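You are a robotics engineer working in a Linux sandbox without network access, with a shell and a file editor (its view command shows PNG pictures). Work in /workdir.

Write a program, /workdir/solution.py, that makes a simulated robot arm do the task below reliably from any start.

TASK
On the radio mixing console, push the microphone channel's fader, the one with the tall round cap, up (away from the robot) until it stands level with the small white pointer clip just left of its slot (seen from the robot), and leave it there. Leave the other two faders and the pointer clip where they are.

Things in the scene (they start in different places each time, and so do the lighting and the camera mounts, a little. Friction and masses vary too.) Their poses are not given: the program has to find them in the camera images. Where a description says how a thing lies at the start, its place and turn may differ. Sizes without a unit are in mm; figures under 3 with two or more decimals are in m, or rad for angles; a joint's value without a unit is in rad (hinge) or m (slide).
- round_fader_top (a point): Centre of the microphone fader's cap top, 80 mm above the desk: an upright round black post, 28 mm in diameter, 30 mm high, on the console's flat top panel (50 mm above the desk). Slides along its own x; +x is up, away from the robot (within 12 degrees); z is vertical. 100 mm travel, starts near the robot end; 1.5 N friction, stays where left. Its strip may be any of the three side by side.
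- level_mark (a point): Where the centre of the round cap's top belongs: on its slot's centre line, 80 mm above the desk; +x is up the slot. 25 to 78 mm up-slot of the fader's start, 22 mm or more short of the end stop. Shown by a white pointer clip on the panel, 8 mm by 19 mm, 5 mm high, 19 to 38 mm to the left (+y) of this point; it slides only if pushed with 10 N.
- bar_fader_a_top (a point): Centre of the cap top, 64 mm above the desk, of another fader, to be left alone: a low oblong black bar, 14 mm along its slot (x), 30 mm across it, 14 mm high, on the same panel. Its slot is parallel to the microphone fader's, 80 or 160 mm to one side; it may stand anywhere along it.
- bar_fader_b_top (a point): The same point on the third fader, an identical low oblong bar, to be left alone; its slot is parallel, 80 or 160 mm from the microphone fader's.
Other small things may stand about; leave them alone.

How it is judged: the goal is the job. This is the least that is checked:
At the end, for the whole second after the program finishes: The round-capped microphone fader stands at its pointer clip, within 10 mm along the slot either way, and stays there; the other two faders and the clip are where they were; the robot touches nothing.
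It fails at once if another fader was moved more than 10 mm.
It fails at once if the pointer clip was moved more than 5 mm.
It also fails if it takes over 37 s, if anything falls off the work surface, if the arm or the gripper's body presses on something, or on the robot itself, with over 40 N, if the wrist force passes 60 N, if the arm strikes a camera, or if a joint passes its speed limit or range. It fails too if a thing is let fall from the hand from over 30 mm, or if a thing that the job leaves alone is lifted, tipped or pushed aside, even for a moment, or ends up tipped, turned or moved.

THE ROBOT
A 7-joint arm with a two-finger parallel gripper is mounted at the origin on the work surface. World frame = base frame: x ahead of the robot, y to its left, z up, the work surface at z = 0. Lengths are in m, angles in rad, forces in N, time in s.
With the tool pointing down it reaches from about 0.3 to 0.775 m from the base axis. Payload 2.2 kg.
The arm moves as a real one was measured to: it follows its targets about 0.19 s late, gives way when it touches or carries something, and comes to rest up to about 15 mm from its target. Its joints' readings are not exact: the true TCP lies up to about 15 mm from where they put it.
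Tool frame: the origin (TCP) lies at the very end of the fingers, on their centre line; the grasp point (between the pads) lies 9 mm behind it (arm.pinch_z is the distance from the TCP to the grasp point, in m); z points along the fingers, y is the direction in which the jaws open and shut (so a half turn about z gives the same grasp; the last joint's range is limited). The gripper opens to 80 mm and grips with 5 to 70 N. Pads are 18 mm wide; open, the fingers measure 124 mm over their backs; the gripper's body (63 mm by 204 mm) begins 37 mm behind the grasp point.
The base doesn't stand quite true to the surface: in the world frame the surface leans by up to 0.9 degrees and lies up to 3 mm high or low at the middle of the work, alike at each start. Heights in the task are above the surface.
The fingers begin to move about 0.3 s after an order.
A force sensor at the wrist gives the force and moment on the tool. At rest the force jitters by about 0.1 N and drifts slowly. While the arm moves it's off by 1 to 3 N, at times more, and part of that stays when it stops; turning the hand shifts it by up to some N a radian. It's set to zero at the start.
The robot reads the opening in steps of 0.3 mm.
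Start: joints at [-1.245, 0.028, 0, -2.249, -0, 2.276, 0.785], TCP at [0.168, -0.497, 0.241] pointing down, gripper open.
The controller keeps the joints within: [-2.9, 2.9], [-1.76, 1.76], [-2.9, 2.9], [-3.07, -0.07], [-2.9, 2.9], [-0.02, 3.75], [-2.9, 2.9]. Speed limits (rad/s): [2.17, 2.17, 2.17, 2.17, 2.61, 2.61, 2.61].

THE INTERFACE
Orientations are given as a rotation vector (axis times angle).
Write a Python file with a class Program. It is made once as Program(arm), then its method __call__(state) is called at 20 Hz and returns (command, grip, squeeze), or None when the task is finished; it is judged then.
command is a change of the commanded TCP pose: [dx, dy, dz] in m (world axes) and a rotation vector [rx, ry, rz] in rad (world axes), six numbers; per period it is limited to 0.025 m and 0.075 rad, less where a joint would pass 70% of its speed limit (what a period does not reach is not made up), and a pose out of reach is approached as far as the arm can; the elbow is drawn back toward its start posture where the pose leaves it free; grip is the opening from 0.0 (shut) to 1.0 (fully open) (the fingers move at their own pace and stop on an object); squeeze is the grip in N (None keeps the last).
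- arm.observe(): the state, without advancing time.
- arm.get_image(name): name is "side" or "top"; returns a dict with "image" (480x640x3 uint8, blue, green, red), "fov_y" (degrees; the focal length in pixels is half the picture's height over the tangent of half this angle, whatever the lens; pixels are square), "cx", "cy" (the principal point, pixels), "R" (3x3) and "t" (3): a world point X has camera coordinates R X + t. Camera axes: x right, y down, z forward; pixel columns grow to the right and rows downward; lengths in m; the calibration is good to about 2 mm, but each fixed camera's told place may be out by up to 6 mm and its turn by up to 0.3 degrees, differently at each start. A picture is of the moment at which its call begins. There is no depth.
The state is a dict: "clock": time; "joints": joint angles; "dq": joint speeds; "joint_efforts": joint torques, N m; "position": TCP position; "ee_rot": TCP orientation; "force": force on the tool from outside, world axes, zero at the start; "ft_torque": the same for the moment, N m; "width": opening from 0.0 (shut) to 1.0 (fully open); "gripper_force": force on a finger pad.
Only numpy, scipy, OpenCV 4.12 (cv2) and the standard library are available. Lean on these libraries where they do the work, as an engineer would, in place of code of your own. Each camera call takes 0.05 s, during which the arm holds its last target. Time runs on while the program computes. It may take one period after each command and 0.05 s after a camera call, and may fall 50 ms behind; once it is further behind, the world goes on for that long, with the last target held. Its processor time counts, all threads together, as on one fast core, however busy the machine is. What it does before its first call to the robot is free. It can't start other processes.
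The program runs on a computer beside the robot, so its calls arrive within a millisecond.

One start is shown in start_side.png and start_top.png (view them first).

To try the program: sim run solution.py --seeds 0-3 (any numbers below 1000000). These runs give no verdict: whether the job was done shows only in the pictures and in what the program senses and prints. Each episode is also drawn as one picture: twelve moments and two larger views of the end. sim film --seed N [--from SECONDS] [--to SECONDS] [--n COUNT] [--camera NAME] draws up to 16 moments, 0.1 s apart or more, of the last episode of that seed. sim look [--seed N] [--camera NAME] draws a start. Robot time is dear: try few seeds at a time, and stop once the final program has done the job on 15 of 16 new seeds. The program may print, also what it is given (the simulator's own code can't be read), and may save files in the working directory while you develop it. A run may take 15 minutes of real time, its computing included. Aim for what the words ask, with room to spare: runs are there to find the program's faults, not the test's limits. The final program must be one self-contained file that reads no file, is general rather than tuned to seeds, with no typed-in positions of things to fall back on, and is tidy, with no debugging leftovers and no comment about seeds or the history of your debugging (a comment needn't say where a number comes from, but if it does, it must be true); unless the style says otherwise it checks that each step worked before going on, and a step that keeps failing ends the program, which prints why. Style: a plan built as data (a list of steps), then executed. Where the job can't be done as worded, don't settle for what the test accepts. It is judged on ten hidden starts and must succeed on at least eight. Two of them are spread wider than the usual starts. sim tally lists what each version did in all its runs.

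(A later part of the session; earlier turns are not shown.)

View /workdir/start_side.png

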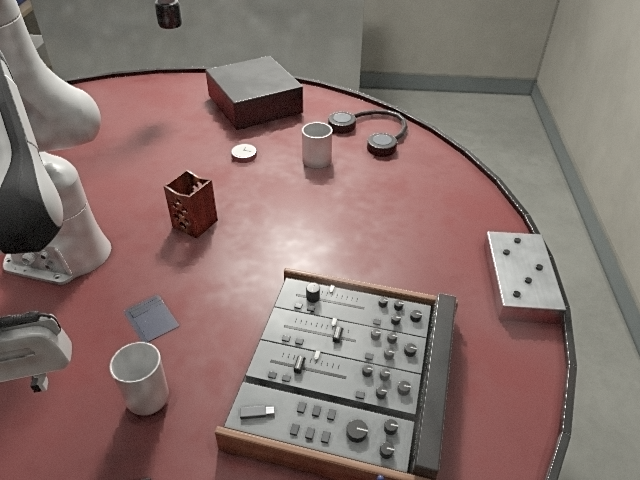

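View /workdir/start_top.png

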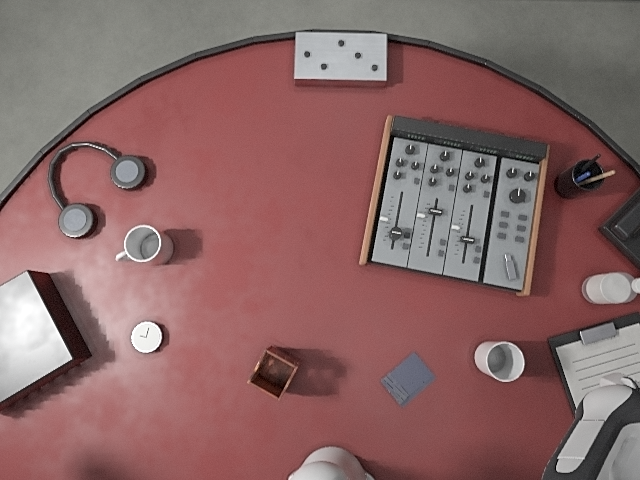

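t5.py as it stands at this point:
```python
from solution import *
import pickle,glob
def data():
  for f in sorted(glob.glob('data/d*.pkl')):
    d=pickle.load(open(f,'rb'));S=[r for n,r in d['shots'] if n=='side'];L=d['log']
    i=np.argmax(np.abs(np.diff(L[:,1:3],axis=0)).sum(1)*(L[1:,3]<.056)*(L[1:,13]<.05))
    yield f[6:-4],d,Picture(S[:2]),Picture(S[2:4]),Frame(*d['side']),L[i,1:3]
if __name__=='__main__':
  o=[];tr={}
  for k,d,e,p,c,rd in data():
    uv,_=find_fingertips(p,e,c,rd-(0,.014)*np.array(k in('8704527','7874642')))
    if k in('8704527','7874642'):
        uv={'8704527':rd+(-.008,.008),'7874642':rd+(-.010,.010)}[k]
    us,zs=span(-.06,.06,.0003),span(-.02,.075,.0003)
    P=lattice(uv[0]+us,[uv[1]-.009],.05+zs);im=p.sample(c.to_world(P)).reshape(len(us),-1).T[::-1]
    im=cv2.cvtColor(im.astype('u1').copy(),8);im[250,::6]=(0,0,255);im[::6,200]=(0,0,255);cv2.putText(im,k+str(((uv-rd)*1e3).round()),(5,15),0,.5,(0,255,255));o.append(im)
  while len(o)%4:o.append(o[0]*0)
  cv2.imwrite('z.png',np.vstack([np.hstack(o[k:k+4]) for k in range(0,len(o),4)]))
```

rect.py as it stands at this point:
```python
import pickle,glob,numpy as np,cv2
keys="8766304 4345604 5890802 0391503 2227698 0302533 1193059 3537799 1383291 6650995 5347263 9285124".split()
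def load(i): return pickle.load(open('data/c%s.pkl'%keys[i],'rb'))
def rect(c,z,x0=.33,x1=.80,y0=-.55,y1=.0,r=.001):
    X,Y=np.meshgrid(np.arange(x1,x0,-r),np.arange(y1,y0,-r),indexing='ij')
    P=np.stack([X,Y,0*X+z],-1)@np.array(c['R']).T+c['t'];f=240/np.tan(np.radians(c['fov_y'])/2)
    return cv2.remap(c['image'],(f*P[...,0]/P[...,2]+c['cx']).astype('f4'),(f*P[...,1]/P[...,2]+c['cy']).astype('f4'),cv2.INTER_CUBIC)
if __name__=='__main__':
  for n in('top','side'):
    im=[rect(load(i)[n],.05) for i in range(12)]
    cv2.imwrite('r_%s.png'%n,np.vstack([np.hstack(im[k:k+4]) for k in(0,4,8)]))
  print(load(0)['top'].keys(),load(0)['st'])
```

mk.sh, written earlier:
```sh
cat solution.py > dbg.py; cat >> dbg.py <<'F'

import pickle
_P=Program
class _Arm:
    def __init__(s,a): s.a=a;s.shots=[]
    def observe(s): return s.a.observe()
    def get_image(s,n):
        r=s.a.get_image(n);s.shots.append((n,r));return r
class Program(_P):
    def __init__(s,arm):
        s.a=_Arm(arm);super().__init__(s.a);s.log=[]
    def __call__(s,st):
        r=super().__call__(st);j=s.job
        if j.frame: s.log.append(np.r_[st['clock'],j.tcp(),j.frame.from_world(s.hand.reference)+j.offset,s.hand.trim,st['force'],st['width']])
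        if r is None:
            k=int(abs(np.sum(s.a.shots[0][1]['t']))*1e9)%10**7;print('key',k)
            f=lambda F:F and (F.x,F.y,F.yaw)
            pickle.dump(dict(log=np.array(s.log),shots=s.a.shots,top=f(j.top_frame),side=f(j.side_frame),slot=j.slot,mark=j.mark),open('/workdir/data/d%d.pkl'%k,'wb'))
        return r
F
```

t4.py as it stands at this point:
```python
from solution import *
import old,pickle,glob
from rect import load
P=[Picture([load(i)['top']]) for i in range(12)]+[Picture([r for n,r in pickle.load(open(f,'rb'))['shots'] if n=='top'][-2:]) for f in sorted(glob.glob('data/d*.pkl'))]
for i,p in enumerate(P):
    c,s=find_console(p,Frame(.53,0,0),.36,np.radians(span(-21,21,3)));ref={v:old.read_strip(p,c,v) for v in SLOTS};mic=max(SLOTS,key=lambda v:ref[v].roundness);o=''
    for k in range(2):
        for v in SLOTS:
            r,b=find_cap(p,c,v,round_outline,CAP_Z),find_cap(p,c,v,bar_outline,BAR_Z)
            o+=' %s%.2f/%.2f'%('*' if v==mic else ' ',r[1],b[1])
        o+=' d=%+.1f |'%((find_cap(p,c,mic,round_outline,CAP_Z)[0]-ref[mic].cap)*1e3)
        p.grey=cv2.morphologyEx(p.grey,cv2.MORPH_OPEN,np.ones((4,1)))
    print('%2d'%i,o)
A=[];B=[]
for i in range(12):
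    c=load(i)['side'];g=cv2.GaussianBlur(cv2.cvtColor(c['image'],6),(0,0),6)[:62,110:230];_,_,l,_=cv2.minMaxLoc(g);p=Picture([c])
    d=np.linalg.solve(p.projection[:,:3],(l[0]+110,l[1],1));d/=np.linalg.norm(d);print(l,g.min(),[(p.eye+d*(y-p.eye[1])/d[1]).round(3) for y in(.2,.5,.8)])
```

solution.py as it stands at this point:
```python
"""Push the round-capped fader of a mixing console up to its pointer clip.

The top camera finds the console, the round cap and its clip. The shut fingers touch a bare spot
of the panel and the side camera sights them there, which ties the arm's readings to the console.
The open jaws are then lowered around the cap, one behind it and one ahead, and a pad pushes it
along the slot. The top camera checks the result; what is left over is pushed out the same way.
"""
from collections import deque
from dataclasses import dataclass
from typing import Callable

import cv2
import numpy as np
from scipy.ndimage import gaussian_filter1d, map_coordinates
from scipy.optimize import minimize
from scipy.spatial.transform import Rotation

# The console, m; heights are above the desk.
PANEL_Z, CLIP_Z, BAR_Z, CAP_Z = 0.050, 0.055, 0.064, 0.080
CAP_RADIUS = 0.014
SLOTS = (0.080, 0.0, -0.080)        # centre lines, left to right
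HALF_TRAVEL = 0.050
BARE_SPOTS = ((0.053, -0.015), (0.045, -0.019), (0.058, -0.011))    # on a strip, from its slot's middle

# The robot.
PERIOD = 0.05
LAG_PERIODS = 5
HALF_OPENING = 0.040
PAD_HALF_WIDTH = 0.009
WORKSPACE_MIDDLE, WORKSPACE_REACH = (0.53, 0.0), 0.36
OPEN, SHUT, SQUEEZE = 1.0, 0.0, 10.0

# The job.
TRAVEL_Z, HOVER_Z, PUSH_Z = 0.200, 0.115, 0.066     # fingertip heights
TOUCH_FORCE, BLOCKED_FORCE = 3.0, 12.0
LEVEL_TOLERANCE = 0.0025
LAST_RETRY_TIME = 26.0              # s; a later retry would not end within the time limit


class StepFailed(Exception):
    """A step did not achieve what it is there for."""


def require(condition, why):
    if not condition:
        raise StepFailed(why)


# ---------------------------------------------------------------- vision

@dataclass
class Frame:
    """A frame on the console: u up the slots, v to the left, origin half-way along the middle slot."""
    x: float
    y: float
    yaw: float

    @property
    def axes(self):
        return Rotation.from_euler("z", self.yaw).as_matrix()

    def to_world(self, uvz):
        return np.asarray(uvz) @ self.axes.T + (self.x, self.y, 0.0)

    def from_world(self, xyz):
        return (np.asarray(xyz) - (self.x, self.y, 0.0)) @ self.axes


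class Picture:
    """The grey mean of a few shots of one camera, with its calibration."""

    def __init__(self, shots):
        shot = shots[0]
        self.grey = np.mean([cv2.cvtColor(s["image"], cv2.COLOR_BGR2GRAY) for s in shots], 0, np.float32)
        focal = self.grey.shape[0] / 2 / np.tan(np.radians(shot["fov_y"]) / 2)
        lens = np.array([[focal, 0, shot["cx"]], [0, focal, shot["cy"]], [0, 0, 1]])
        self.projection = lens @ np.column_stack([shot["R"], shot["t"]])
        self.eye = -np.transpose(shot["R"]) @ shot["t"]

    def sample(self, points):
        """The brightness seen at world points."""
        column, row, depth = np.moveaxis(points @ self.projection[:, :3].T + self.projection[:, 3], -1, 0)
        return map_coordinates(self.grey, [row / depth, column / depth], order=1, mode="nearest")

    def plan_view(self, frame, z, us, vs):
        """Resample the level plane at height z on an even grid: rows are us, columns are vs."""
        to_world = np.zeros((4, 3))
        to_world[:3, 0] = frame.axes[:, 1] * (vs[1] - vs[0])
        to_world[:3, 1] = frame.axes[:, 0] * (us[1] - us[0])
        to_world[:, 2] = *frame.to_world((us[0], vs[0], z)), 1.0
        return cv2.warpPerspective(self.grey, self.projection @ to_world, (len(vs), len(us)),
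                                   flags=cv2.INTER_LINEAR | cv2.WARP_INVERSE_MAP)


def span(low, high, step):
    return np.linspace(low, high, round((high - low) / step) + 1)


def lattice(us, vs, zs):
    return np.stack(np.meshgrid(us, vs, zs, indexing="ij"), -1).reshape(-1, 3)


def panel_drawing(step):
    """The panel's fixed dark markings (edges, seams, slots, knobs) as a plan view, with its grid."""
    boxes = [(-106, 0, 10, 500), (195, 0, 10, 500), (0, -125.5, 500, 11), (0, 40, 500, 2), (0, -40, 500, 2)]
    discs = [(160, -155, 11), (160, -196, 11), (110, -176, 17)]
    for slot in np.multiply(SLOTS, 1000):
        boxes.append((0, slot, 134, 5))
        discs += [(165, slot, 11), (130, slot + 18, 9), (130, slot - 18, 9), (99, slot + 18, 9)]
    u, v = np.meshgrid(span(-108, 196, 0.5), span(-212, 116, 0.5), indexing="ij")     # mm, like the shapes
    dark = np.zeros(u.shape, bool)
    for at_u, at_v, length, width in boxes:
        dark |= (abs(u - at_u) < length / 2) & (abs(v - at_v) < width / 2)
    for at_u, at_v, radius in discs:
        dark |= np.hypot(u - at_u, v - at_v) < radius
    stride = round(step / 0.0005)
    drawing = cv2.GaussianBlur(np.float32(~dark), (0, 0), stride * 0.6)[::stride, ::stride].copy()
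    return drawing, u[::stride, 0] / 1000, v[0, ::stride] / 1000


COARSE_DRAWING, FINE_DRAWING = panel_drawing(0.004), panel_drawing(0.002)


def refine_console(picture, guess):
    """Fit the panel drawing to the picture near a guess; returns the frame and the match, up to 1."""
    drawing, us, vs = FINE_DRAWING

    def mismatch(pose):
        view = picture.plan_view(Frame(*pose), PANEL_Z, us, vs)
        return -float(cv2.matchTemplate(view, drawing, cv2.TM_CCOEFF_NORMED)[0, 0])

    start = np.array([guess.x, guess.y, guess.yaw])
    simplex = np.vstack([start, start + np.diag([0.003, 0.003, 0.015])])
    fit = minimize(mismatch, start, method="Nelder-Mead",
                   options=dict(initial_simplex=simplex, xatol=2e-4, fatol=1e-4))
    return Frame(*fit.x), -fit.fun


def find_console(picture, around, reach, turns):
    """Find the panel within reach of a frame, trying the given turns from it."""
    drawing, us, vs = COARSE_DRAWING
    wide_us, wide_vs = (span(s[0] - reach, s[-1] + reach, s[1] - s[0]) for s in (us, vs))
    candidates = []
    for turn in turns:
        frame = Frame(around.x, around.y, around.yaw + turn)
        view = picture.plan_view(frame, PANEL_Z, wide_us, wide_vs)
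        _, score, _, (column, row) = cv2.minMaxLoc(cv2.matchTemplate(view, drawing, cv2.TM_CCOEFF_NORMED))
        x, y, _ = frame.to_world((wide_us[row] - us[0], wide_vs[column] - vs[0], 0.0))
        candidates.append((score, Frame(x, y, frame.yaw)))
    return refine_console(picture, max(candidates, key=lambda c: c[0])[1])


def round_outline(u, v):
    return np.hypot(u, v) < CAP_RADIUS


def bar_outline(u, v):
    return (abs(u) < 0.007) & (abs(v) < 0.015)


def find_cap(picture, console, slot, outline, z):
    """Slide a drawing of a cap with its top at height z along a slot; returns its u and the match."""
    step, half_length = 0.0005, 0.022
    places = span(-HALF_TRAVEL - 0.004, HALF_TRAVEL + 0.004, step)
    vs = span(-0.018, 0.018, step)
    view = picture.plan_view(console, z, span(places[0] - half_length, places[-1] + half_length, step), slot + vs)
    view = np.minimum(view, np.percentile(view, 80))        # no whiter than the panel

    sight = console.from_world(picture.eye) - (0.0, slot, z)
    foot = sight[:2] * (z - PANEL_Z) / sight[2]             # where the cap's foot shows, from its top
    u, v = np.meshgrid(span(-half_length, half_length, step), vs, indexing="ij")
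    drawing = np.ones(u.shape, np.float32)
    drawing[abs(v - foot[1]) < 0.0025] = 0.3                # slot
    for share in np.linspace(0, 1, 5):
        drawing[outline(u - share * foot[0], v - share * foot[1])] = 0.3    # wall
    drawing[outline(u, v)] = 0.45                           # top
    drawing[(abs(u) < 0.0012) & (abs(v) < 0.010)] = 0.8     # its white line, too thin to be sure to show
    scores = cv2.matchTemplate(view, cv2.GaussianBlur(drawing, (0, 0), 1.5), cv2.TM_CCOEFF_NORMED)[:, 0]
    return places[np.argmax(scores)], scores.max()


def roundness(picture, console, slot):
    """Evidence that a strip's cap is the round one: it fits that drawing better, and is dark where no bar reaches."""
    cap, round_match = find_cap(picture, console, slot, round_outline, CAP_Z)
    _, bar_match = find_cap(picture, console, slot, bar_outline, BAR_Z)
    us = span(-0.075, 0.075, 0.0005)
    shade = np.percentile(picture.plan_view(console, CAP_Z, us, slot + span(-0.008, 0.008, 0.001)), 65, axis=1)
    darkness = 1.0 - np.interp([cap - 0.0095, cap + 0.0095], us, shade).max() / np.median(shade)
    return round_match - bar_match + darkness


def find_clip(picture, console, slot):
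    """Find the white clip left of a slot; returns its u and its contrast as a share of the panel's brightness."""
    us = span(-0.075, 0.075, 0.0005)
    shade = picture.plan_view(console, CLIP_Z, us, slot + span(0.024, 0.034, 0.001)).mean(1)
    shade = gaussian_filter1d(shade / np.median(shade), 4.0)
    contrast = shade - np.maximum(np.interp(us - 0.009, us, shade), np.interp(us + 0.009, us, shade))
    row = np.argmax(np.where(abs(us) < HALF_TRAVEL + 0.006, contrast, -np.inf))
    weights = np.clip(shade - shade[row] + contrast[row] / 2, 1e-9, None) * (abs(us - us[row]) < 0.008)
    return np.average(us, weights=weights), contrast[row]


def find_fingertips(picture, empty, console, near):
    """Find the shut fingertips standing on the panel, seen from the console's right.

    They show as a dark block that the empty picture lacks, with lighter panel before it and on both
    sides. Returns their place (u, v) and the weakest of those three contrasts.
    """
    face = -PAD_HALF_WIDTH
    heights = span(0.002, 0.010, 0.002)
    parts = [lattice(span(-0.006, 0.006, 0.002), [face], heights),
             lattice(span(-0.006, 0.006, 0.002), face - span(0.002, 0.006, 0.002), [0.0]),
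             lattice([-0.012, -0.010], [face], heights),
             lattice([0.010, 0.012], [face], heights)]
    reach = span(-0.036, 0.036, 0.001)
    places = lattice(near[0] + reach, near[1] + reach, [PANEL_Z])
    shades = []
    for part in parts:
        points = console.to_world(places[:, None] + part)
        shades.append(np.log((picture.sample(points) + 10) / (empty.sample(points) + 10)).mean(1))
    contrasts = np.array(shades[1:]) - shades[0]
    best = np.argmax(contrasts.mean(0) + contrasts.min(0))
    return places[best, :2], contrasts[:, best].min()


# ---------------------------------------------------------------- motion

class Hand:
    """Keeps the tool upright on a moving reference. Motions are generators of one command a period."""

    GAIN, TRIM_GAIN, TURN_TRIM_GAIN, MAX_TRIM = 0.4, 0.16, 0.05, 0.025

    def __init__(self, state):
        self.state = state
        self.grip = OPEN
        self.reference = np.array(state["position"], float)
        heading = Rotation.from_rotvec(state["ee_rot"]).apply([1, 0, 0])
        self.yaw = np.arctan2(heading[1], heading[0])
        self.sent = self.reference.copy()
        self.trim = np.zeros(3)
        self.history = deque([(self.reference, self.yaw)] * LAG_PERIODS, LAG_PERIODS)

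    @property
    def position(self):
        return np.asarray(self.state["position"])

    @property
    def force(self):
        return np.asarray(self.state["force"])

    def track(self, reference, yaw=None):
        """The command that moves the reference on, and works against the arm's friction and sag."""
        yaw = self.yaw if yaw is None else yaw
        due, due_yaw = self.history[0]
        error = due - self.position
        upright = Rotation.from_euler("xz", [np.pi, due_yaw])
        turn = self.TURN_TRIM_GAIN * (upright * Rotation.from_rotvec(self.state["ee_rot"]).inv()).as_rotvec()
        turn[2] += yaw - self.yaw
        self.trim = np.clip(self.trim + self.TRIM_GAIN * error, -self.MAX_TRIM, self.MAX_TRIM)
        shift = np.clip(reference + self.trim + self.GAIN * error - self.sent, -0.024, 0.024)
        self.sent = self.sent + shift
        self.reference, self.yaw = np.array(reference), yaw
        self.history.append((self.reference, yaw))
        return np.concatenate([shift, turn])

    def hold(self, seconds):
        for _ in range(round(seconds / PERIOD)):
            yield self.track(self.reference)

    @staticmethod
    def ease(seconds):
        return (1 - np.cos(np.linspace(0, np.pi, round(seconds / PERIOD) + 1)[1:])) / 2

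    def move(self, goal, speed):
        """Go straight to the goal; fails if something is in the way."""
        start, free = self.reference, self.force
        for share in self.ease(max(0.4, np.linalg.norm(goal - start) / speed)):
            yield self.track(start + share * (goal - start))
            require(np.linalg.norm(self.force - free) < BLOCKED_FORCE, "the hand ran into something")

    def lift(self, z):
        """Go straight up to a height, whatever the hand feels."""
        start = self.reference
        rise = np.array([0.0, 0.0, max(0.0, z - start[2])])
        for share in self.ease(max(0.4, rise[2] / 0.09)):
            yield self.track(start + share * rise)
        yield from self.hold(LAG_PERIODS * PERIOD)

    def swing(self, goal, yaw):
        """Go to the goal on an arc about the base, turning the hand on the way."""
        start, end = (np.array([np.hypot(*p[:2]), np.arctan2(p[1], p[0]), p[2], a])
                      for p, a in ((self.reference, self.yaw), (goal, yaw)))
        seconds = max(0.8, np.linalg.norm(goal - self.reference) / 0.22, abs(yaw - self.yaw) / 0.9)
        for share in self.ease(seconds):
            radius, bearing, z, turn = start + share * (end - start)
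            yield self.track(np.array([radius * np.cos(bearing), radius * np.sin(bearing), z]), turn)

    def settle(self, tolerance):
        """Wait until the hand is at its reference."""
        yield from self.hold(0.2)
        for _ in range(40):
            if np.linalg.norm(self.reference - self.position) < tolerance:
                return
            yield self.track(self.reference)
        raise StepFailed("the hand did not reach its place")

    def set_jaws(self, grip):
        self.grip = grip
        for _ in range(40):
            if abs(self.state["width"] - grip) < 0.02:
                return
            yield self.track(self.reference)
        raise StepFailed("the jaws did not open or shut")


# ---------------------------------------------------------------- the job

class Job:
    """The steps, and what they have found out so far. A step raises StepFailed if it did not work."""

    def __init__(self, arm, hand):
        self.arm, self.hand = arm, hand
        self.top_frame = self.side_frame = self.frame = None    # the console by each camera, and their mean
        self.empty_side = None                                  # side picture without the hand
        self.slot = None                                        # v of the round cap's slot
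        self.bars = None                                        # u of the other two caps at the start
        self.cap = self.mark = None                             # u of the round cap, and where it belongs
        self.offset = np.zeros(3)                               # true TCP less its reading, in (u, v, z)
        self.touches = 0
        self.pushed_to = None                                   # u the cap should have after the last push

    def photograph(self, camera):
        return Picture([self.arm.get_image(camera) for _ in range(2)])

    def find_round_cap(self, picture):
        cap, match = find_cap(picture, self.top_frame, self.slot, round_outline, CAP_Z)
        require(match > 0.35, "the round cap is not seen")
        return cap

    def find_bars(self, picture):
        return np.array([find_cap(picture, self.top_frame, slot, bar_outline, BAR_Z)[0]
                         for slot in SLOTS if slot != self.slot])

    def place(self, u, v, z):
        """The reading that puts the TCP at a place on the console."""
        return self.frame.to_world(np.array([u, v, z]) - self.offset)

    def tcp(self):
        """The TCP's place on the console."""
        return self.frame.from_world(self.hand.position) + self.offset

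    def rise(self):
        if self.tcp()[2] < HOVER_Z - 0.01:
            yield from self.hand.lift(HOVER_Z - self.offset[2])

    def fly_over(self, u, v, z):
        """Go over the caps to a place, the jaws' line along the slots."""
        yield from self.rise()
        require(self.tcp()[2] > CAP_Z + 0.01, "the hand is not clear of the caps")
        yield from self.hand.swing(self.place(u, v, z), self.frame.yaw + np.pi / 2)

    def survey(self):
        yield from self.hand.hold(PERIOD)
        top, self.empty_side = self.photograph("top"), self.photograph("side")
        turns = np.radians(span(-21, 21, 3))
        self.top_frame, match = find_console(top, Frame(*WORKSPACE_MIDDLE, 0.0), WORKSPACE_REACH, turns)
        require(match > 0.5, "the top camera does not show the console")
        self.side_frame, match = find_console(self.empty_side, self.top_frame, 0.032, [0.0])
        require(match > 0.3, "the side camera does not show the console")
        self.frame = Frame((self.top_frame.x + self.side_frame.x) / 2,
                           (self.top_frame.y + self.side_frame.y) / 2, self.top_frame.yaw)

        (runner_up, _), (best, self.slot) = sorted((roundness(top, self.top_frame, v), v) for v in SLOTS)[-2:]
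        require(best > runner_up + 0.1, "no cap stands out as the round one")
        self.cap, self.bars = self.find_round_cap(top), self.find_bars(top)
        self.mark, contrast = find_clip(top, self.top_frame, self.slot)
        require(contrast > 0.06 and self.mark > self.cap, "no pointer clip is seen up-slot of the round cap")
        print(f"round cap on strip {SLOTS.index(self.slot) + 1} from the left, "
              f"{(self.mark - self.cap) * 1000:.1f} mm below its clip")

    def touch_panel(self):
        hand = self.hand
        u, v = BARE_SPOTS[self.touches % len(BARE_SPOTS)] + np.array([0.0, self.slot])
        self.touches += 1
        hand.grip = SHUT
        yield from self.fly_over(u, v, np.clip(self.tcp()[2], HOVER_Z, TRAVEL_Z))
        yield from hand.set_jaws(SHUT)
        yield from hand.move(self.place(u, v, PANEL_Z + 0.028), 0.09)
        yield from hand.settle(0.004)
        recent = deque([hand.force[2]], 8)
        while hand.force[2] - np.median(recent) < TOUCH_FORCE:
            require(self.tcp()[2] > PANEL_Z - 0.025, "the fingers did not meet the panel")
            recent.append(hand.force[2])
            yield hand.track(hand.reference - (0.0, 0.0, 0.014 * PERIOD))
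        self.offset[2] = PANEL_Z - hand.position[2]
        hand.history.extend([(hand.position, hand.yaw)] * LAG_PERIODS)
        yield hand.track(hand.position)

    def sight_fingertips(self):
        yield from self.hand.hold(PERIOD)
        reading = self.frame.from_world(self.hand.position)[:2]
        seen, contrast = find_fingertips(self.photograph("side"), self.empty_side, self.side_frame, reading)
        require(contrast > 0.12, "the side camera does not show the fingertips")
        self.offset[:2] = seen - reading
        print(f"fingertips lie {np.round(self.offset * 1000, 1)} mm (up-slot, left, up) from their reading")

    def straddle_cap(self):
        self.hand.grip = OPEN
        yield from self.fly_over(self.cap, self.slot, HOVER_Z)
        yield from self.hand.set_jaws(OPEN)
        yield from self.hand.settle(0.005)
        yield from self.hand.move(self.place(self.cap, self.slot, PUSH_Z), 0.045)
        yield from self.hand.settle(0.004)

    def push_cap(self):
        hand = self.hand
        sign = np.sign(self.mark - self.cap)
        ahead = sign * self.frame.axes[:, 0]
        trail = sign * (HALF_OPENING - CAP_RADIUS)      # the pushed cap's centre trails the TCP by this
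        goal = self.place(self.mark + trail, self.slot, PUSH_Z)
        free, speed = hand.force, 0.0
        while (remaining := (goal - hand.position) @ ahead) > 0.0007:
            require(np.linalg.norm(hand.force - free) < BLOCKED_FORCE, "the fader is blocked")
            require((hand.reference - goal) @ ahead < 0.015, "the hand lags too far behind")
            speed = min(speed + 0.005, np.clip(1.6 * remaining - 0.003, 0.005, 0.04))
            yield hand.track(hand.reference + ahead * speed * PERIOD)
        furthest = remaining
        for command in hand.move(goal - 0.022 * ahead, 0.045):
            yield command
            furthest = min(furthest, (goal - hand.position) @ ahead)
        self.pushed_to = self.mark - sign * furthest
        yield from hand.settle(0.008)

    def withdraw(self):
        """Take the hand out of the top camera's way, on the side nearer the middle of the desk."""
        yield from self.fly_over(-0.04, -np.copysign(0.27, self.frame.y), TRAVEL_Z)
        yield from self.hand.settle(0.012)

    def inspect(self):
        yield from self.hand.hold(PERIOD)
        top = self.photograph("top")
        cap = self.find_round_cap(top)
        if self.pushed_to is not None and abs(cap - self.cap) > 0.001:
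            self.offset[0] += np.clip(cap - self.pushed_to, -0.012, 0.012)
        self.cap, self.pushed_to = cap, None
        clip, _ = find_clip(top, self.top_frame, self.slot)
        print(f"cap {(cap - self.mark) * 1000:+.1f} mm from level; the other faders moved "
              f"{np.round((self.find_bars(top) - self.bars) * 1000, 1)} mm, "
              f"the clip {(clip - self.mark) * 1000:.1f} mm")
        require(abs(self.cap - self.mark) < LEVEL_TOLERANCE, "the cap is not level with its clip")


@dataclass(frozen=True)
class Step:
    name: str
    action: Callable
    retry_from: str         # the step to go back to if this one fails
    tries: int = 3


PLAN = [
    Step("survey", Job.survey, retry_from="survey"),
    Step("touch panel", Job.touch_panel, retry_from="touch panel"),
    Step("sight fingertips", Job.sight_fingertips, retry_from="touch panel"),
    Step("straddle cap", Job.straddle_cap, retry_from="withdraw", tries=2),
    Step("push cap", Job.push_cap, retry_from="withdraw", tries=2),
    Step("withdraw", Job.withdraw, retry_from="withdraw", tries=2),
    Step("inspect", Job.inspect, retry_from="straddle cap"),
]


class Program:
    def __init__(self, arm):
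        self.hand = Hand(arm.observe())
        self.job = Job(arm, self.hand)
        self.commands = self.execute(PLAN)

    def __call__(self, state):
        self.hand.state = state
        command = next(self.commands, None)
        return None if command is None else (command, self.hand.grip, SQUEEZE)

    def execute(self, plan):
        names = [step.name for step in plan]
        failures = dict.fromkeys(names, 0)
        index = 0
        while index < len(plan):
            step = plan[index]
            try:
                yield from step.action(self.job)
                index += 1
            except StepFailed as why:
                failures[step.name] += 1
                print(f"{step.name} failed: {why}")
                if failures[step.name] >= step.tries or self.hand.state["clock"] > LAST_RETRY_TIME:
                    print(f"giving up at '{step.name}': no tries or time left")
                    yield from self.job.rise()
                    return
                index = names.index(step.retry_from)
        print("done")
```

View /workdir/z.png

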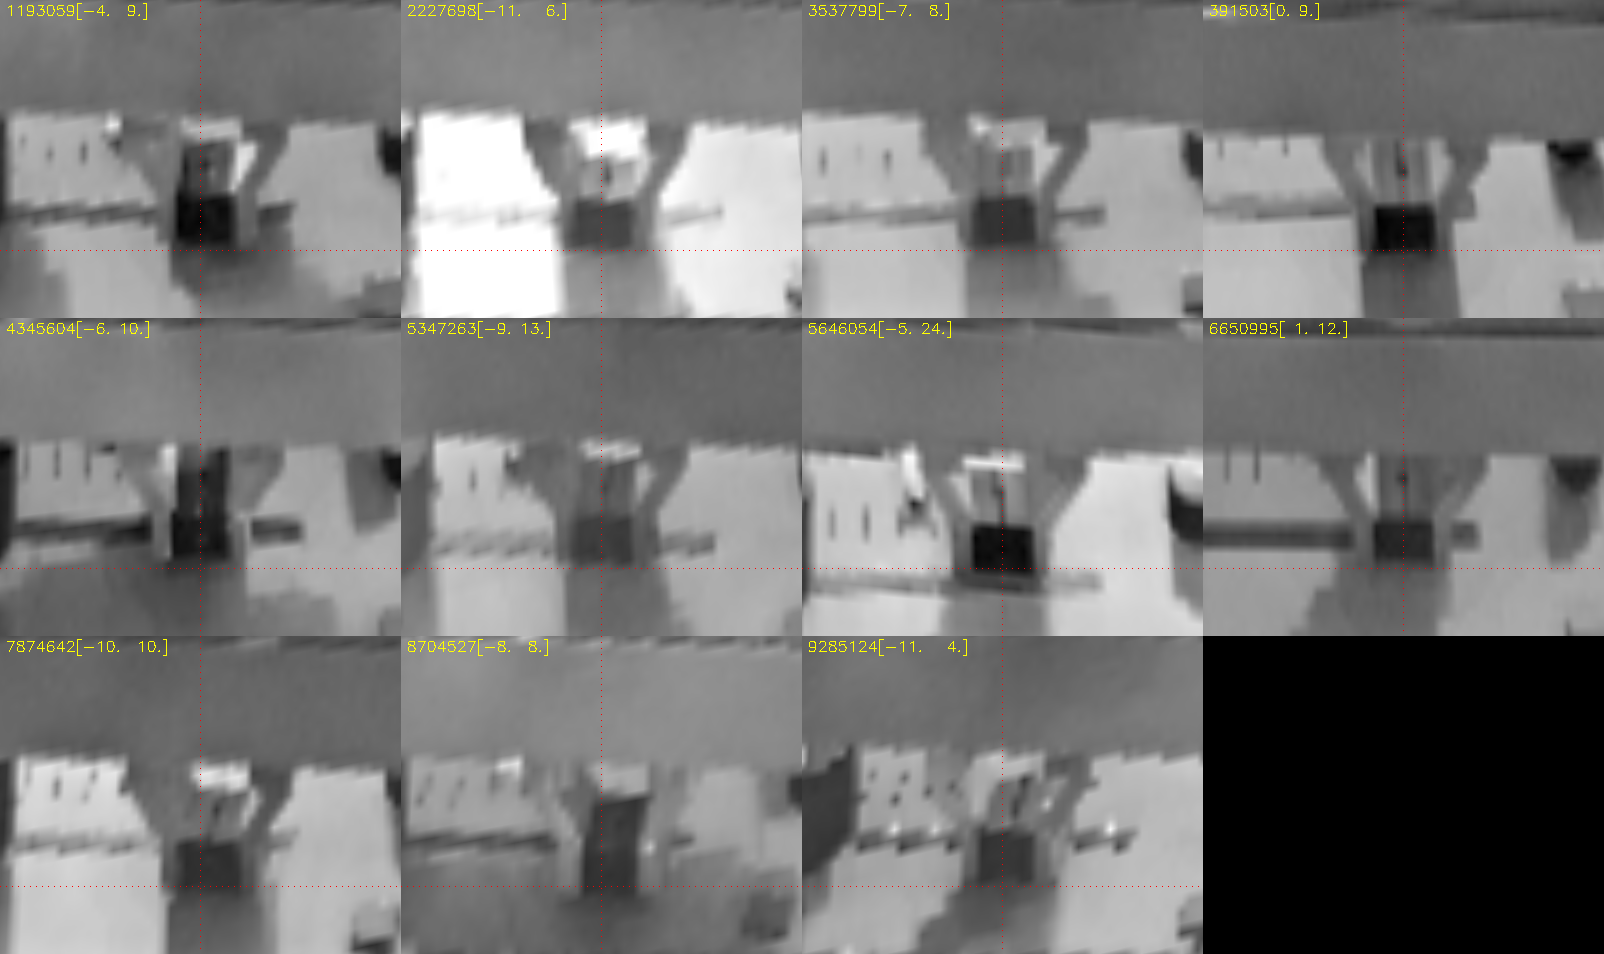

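```bash
cd /workdir; python3 - <<'E'
s=open('solution.py').read()
a=s.index("def find_fingertips(");b=s.index("# ---------------------------------------------------------------- motion")
s=s[:a]+'''def find_fingertips(picture, empty, console, near):
    """Find the shut fingertips standing on the panel, seen from the console's right.

    Their pads show as a block that is dark all over, darker than that place is in the empty picture,
    with something lighter before it and on both sides. Returns their place (u, v) and the weakest
    of those four contrasts.
    """
    reach = span(-0.034, 0.034, 0.001)
    places = lattice(near[0] + reach, near[1] + reach, [PANEL_Z])

    def shades(source, us, vs, zs):
        return np.log(source.sample(console.to_world(places[:, None] + lattice(us, vs, zs))) + 10)

    face = np.array([-PAD_HALF_WIDTH])
    width, heights = span(-0.006, 0.006, 0.002), span(0.003, 0.012, 0.003)
    block = np.percentile(shades(picture, width, face, heights), 75, axis=1)
    around = np.array([shades(picture, width, face - span(0.001, 0.005, 0.002), [0.0]).mean(1),
                       shades(picture, [-0.012, -0.010], face, heights).mean(1),
                       shades(picture, [0.010, 0.012], face, heights).mean(1)])
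    weakest = np.minimum(around.min(0), shades(empty, width, face, heights).mean(1)) - block
    best = np.argmax(2 * weakest - block)
    return places[best, :2], weakest[best]


'''+s[b:]
open('solution.py','w').write(s)
E
cat > t6.py <<'E'
from t5 import *
import inspect,solution,old
from rect import load
src=inspect.getsource(find_fingertips).replace("return places[best, :2], weakest[best]","sc=2*weakest-block;far=np.linalg.norm(places-places[best],axis=1)>.008;j=np.argmax(np.where(far,sc,-99));return places[best,:2],weakest[best],sc[best]-sc[j],weakest[j]")
exec(src)
for k,d,e,p,c,rd in data():
    r=find_fingertips(p,e,c,rd);print(k,((r[0]-rd)*1e3).round(),np.round(r[1:],2), 'no hand: %.2f'%find_fingertips(e,e,c,rd)[1])
P=[Picture([load(i)['top']]) for i in range(12)]
for f in sorted(glob.glob('data/d*.pkl')):
    T=[r for n,r in pickle.load(open(f,'rb'))['shots'] if n=='top'];P+=[Picture(T[-2:])]
    if f[6:-4] in('8704527','7874642','5646054'):P+=[Picture(T[:2])]
base=inspect.getsource(find_cap)
hp=base.replace("scores = cv2.matchTemplate(view, cv2.GaussianBlur(drawing, (0, 0), 1.5),","E=lambda x:cv2.Sobel(cv2.GaussianBlur(x,(0,0),2),-1,0,1)\n    scores = cv2.matchTemplate(E(np.log(view+10)), E(np.log(cv2.GaussianBlur(drawing, (0, 0), 1.5))),")
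C=[find_console(p,Frame(.53,0,0),.36,np.radians(span(-21,21,3)))[0] for p in P]
np.set_printoptions(precision=2,suppress=True,linewidth=220)
for name,code in(('base',base),('edge',hp),('edge-noline',hp.replace("    view = np.minimum","    view=cv2.morphologyEx(view,cv2.MORPH_OPEN,np.ones((11,1)))\n    view = np.minimum"))):
    exec(code,solution.__dict__);R=[];B=[];M=[];G=[]
    for p,c in zip(P,C):
        ref={v:old.read_strip(p,c,v) for v in SLOTS};mic=max(SLOTS,key=lambda v:ref[v].roundness)
        u,m=solution.find_cap(p,c,mic,round_outline,CAP_Z);R.append((u-ref[mic].cap)*1e3);M.append(m)
        ro={v:solution.roundness(p,c,v) for v in SLOTS};G.append(ro[mic]-max(ro[v] for v in SLOTS if v!=mic))
        par=c.from_world(p.eye)
        for v in SLOTS:
            if v!=mic:B.append((solution.find_cap(p,c,v,bar_outline,BAR_Z)[0]-(ref[v].cap-(par[0]-ref[v].cap)*.016/1.17))*1e3)
    print(name,'\n round',np.array(R),'\n bar max',np.abs(B).max(),'min match',min(M),'min margin',min(G))
E
python3 t6.py
```

```text
1193059 [-3. 10.] [0.89 2.24 0.06] no hand: -0.09
2227698 [-11.   7.] [0.38 0.85 0.24] no hand: -0.02
3537799 [-6.  9.] [0.5  1.21 0.01] no hand: 0.00
391503 [0. 7.] [1.02 2.58 0.02] no hand: -0.02
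4345604 [-5. 12.] [0.63 1.75 0.09] no hand: -0.01
5347263 [-9. 14.] [0.29 0.97 0.02] no hand: -0.00
5646054 [-5. 22.] [1.06 2.96 0.1 ] no hand: -0.00
6650995 [ 0. 13.] [0.6  1.43 0.  ] no hand: -0.03
7874642 [-6.  7.] [ 0.36  0.85 -0.01] no hand: 0.01
8704527 [-5.  3.] [0.27 0.48 0.15] no hand: -0.00
9285124 [-10.   3.] [0.32 0.73 0.14] no hand: -0.01
base 
 round [ 0.5 -0.  -0.  -0.   0.5 -0.   1.   0.5  0.5 -0.5  0.5 -0.   0.5 -0.   0.5 -0.  -0.5 -0.5  0.  -0.  -1.   1.   1.  -0.5 -1.  -0.5] 
 bar max 8.995619083480163 min match 0.56124514 min margin 0.36845035699773565
edge 
 round [-0.  -0.  -0.5  0.5 -0.  -0.  -0.  -0.5 -0.  -0.  -0.  -0.  -0.  -0.  -0.   0.5 -0.  -0.5  0.  -0.  -0.5 -0.  -0.  -0.5 -0.5 -0.5] 
 bar max 1.6684082833988008 min match 0.50760144 min margin 0.5085287552247929
edge-noline 
 round [-0.   0.5 -0.5  0.5  1.   0.5  1.  -0.5  0.5 -0.   0.5 -0.   0.5  0.5 -0.5  1.  -0.5 -0.5  0.  -0.5 -1.   1.5  1.  -0.5 -1.  -0.5] 
 bar max 2.168408283398801 min match 0.465811 min margin 0.5121673898241698
```

```bash
cd /workdir; python3 - <<'E'
s=open('solution.py').read()
def R(a,b):
    global s
    assert s.count(a)==1,a
    s=s.replace(a,b)
R('''    scores = cv2.matchTemplate(view, cv2.GaussianBlur(drawing, (0, 0), 1.5), cv2.TM_CCOEFF_NORMED)[:, 0]
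''','''    drawing = cv2.GaussianBlur(drawing, (0, 0), 1.5)
    scores = cv2.matchTemplate(cross_edges(view + 10), cross_edges(drawing), cv2.TM_CCOEFF_NORMED)[:, 0]
''')
R("def find_cap(",'''def cross_edges(view):
    """Relative brightness steps along u, which shadows disturb less than the brightness itself."""
    return cv2.Sobel(cv2.GaussianBlur(np.log(view), (0, 0), 2), -1, 0, 1)


def find_cap(''')
R("match > 0.35","match > 0.3")
R('''        self.touches += 1
''','''        self.touches += 1
        self.offset[:2] = 0.0
''')
R('''        """Take the hand out of the top camera's way, on the side nearer the middle of the desk."""
        yield from self.fly_over(-0.04, -np.copysign(0.27, self.frame.y), TRAVEL_Z)
''','''        """Take the hand out of the top camera's way; further to the right, as the forearm bulges to the left."""
        aside = -0.31 if self.frame.y > -0.04 else 0.27
        park = (np.clip(self.frame.x - 0.04, 0.40, 0.56), self.frame.y + aside, TRAVEL_Z)
        yield from self.fly_over(*self.frame.from_world(park))
''')
R("    def inspect(self):","    def look_again(self):")
R('''        require(abs(self.cap - self.mark) < LEVEL''','''
    def check_moved(self):
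        require(self.cap > self.start + 0.002, "the pad missed the cap")

    def check_level(self):
        require(abs(self.cap - self.mark) < LEVEL''')
R('''    Step("inspect", Job.inspect, retry_from="straddle cap"),
''','''    Step("look again", Job.look_again, retry_from="withdraw"),
    Step("check moved", Job.check_moved, retry_from="touch panel", tries=2),
    Step("check level", Job.check_level, retry_from="straddle cap"),
''')
R("        self.cap = self.mark = None                             # u of the round cap, and where it belongs","        self.start = self.cap = self.mark = None                # u where the round cap was, is and belongs")
R("        self.cap, self.bars = self.find_round_cap(top), self.find_bars(top)\n","        self.start = self.cap = self.find_round_cap(top)\n        self.bars = self.find_bars(top)\n")
R("# s; a later retry would not end within the time limit","# s; later, even one more push might not end within the time limit")
open('solution.py','w').write(s)
E
sh mk.sh; sed 's/self.offset\[:2\] = seen - reading/self.offset[:2] = seen - reading + (0, 0.03 * (self.touches == 1))/' dbg.py > inj1.py; sim run inj1.py --seeds 214; sim run solution.py --seeds 209
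```

```text
seed 214: stopped at 31.66 s: the program stopped with an error, or used up its computing time (31.66 s, 0.31 s of it while the program computed)
  peaks (forces smoothed over 0.04 s; joint_speed as a share of its limit): {'wrist_N': 7.93, 'joint_speed': 0.28}
  printed:
    Traceback (most recent call last):
      File "/workdir/inj1.py", line 531, in __call__
        r=super().__call__(st);j=s.job
      File "/workdir/inj1.py", line 498, in __call__
        command = next(self.commands, None)
      File "/workdir/inj1.py", line 508, in execute
        yield from step.action(self.job)
    TypeError: 'NoneType' object is not iterable
    round cap on strip 3 from the left, 54.4 mm below its clip
    fingertips lie [-6.  37.  -1.7] mm (up-slot, left, up) from their reading
    cap -54.4 mm from level; the other faders moved [0. 0.] mm, the clip -0.0 mm
    check moved failed: the pad missed the cap
    fingertips lie [-7.   7.  -1.9] mm (up-slot, left, up) from their reading
    cap +0.6 mm from level; the other faders moved [0. 0.] mm, the clip -0.1 mm
seed 214 drawn, picture: /workdir/pics/film_50_214.png
1 run
seed 209: stopped at 17.44 s: the program stopped with an error, or used up its computing time (17.44 s, 0.34 s of it while the program computed)
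  peaks (forces smoothed over 0.04 s; joint_speed as a share of its limit): {'wrist_N': 7.1, 'joint_speed': 0.27}
  printed:
    Traceback (most recent call last):
      File "/workdir/solution.py", line 498, in __call__
        command = next(self.commands, None)
      File "/workdir/solution.py", line 508, in execute
        yield from step.action(self.job)
    TypeError: 'NoneType' object is not iterable
    round cap on strip 1 from the left, 36.7 mm below its clip
    fingertips lie [-5.   3.  -1.2] mm (up-slot, left, up) from their reading
    cap +0.3 mm from level; the other faders moved [0. 0.] mm, the clip 0.0 mm
seed 209 drawn, picture: /workdir/pics/film_51_209.png
1 run
```

```bash
cd /workdir; sed -i 's/^                yield from step.action(self.job)$/                yield from step.action(self.job) or ()      # a mere check gives no commands/' solution.py; sim run solution.py --seeds 300-307 | grep -v "drawn\|printed"
```

```text
seed 300: ran (19.62 s, 0.67 s of it while the program computed)
  peaks (forces smoothed over 0.04 s; joint_speed as a share of its limit): {'wrist_N': 7.36, 'joint_speed': 0.26}
    round cap on strip 1 from the left, 49.5 mm below its clip
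    fingertips lie [-7.   8.  -1.4] mm (up-slot, left, up) from their reading
    cap +1.0 mm from level; the other faders moved [-0.5  0. ] mm, the clip -0.1 mm
    done
seed 301: ran (19.79 s, 0.49 s of it while the program computed)
  peaks (forces smoothed over 0.04 s; joint_speed as a share of its limit): {'wrist_N': 7.13, 'joint_speed': 0.25}
    round cap on strip 2 from the left, 67.7 mm below its clip
    fingertips lie [-8.   5.  -1.5] mm (up-slot, left, up) from their reading
    cap -0.2 mm from level; the other faders moved [0. 0.] mm, the clip 0.0 mm
    done
seed 302: ran (20.46 s, 0.76 s of it while the program computed)
  peaks (forces smoothed over 0.04 s; joint_speed as a share of its limit): {'wrist_N': 4.9, 'joint_speed': 0.29}
    round cap on strip 1 from the left, 61.9 mm below its clip
    fingertips lie [-1.   6.  -1.8] mm (up-slot, left, up) from their reading
    cap -0.4 mm from level; the other faders moved [-0.5  0. ] mm, the clip -0.0 mm
    done
seed 303: ran (17.57 s, 0.42 s of it while the program computed)
  peaks (forces smoothed over 0.04 s; joint_speed as a share of its limit): {'wrist_N': 7.15, 'joint_speed': 0.27}
    round cap on strip 1 from the left, 32.3 mm below its clip
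    fingertips lie [-5.  9. -2.] mm (up-slot, left, up) from their reading
    cap +0.7 mm from level; the other faders moved [-0.5  0. ] mm, the clip -0.1 mm
    done
seed 304: ran (20.44 s, 0.79 s of it while the program computed)
  peaks (forces smoothed over 0.04 s; joint_speed as a share of its limit): {'wrist_N': 7.04, 'joint_speed': 0.28}
    round cap on strip 1 from the left, 62.1 mm below its clip
    fingertips lie [-4.   9.  -1.5] mm (up-slot, left, up) from their reading
    cap +0.4 mm from level; the other faders moved [-0.5  0. ] mm, the clip 0.1 mm
    done
seed 305: ran (18.58 s, 0.63 s of it while the program computed)
  peaks (forces smoothed over 0.04 s; joint_speed as a share of its limit): {'wrist_N': 7.09, 'joint_speed': 0.27}
    round cap on strip 1 from the left, 52.3 mm below its clip
    fingertips lie [-7. 10. -2.] mm (up-slot, left, up) from their reading
    cap +1.2 mm from level; the other faders moved [ 0.  -0.5] mm, the clip -0.0 mm
    done
seed 306: ran (20.69 s, 1.34 s of it while the program computed)
  peaks (forces smoothed over 0.04 s; joint_speed as a share of its limit): {'wrist_N': 5.32, 'joint_speed': 0.36}
    round cap on strip 3 from the left, 48.3 mm below its clip
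    fingertips lie [ 0.  11.  -3.9] mm (up-slot, left, up) from their reading
    cap -1.3 mm from level; the other faders moved [0. 0.] mm, the clip 0.1 mm
    done
seed 307: ran (20.41 s, 0.96 s of it while the program computed)
  peaks (forces smoothed over 0.04 s; joint_speed as a share of its limit): {'wrist_N': 6.99, 'joint_speed': 0.3}
    round cap on strip 2 from the left, 65.2 mm below its clip
    fingertips lie [-4.  10.  -1.8] mm (up-slot, left, up) from their reading
    cap +0.8 mm from level; the other faders moved [0. 0.] mm, the clip 0.0 mm
    done
8 run
```

```bash
cd /workdir; sim run solution.py --seeds 308-315 | grep -v "drawn\|printed"; sim tally | tail -4; python3 - <<'E'
import cv2,glob,numpy as np,os
im=[]
for s in range(300,316):
    f=max(glob.glob('pics/film_*_%d.png'%s),key=os.path.getmtime);x=cv2.resize(cv2.imread(f)[725:1025,130:480],None,fx=1.45,fy=1.45,interpolation=cv2.INTER_CUBIC)
    cv2.putText(x,str(s),(5,20),0,.7,(0,255,255),2);im.append(x)
cv2.imwrite('z.png',np.vstack([np.hstack(im[k:k+4]) for k in range(0,16,4)]))
E
grep -n -i "seed\|pickle\|open(" solution.py; awk 'length>120' solution.py
```

View /workdir/z.png

```text
seed 308: ran (19.07 s, 0.78 s of it while the program computed)
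  peaks (forces smoothed over 0.04 s; joint_speed as a share of its limit): {'wrist_N': 5.22, 'joint_speed': 0.27}
    round cap on strip 2 from the left, 52.2 mm below its clip
    fingertips lie [-8.   8.  -2.3] mm (up-slot, left, up) from their reading
    cap +0.3 mm from level; the other faders moved [0. 0.] mm, the clip 0.0 mm
    done
seed 309: ran (18.45 s, 0.8 s of it while the program computed)
  peaks (forces smoothed over 0.04 s; joint_speed as a share of its limit): {'wrist_N': 7.04, 'joint_speed': 0.26}
    round cap on strip 2 from the left, 33.1 mm below its clip
    fingertips lie [-1.  10.  -1.7] mm (up-slot, left, up) from their reading
    cap +1.9 mm from level; the other faders moved [ 0.  -0.5] mm, the clip 0.0 mm
    done
seed 310: ran (18.96 s, 0.56 s of it while the program computed)
  peaks (forces smoothed over 0.04 s; joint_speed as a share of its limit): {'wrist_N': 5.65, 'joint_speed': 0.35}
    round cap on strip 3 from the left, 44.1 mm below its clip
    fingertips lie [ 3.  10.  -3.4] mm (up-slot, left, up) from their reading
    cap -1.1 mm from level; the other faders moved [-0.5  0. ] mm, the clip -0.2 mm
    done
seed 311: ran (19.84 s, 0.64 s of it while the program computed)
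  peaks (forces smoothed over 0.04 s; joint_speed as a share of its limit): {'wrist_N': 6.3, 'joint_speed': 0.29}
    round cap on strip 2 from the left, 59.3 mm below its clip
    fingertips lie [-5.  10.  -1.9] mm (up-slot, left, up) from their reading
    cap +0.2 mm from level; the other faders moved [0. 0.] mm, the clip 0.0 mm
    done
seed 312: ran (19.82 s, 1.02 s of it while the program computed)
  peaks (forces smoothed over 0.04 s; joint_speed as a share of its limit): {'wrist_N': 5.93, 'joint_speed': 0.24}
    round cap on strip 1 from the left, 41.7 mm below its clip
    fingertips lie [-7.  3. -2.] mm (up-slot, left, up) from their reading
    cap +0.3 mm from level; the other faders moved [0. 0.] mm, the clip -0.1 mm
    done
seed 313: ran (19.87 s, 0.38 s of it while the program computed)
  peaks (forces smoothed over 0.04 s; joint_speed as a share of its limit): {'wrist_N': 7.05, 'joint_speed': 0.33}
    round cap on strip 3 from the left, 67.8 mm below its clip
    fingertips lie [-4.  10.  -2.6] mm (up-slot, left, up) from their reading
    cap -0.3 mm from level; the other faders moved [ 0.  -0.5] mm, the clip -0.0 mm
    done
seed 314: ran (18.08 s, 0.43 s of it while the program computed)
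  peaks (forces smoothed over 0.04 s; joint_speed as a share of its limit): {'wrist_N': 7.56, 'joint_speed': 0.27}
    round cap on strip 1 from the left, 43.0 mm below its clip
    fingertips lie [-4.  7. -2.] mm (up-slot, left, up) from their reading
    cap +0.0 mm from level; the other faders moved [0. 0.] mm, the clip 0.0 mm
    done
seed 315: ran (18.92 s, 0.67 s of it while the program computed)
  peaks (forces smoothed over 0.04 s; joint_speed as a share of its limit): {'wrist_N': 7.33, 'joint_speed': 0.32}
    round cap on strip 1 from the left, 44.1 mm below its clip
    fingertips lie [-5.  10.  -2.2] mm (up-slot, left, up) from their reading
    cap +1.9 mm from level; the other faders moved [0.5 0. ] mm, the clip 0.2 mm
    done
8 run
version 10, dbg.py: 2 runs, on seeds 209,214; peak wrist force 8 N, highest fall 0 mm, largest shift of a thing to be left alone 0 mm
version 11, inj1.py: 1 runs, on seeds 214; peak wrist force 8 N, highest fall 0 mm, largest shift of a thing to be left alone 0 mm
version 12, solution.py: 1 runs, on seeds 209; peak wrist force 7 N, highest fall 0 mm, largest shift of a thing to be left alone 0 mm
version 13, solution.py as it stands: 16 runs, on seeds 300-315; peak wrist force 8 N, highest fall 0 mm, largest shift of a thing to be left alone 0 mm
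```

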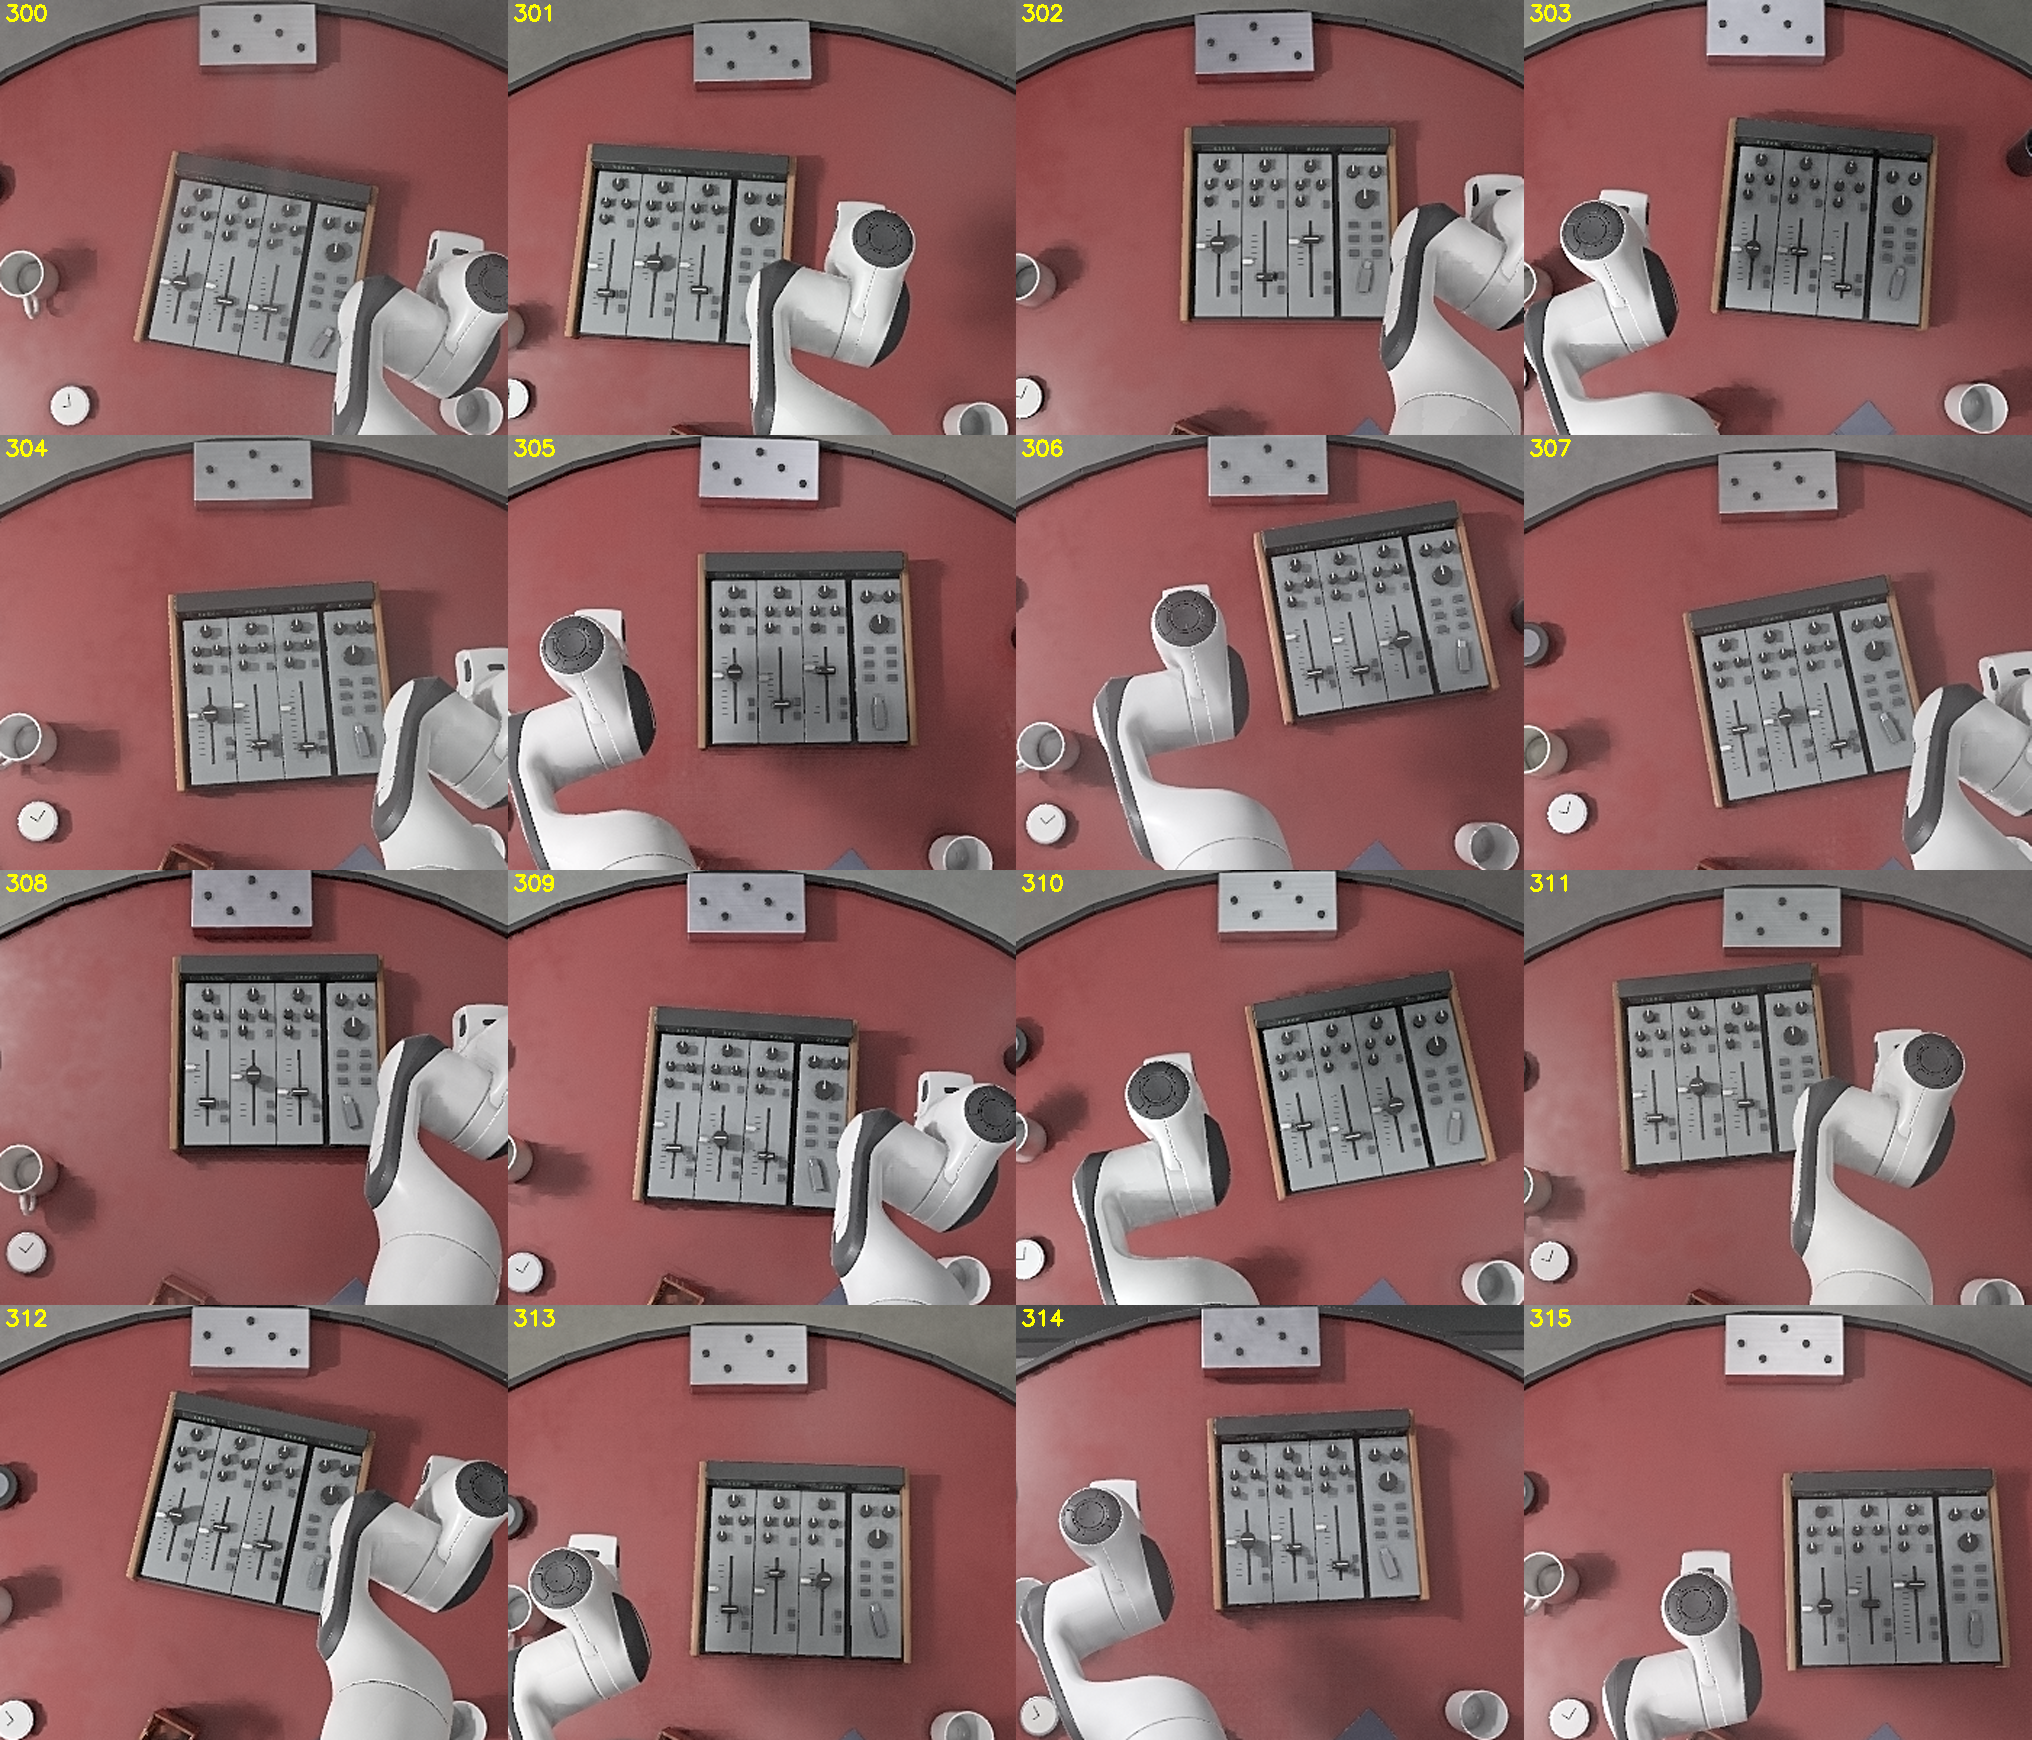

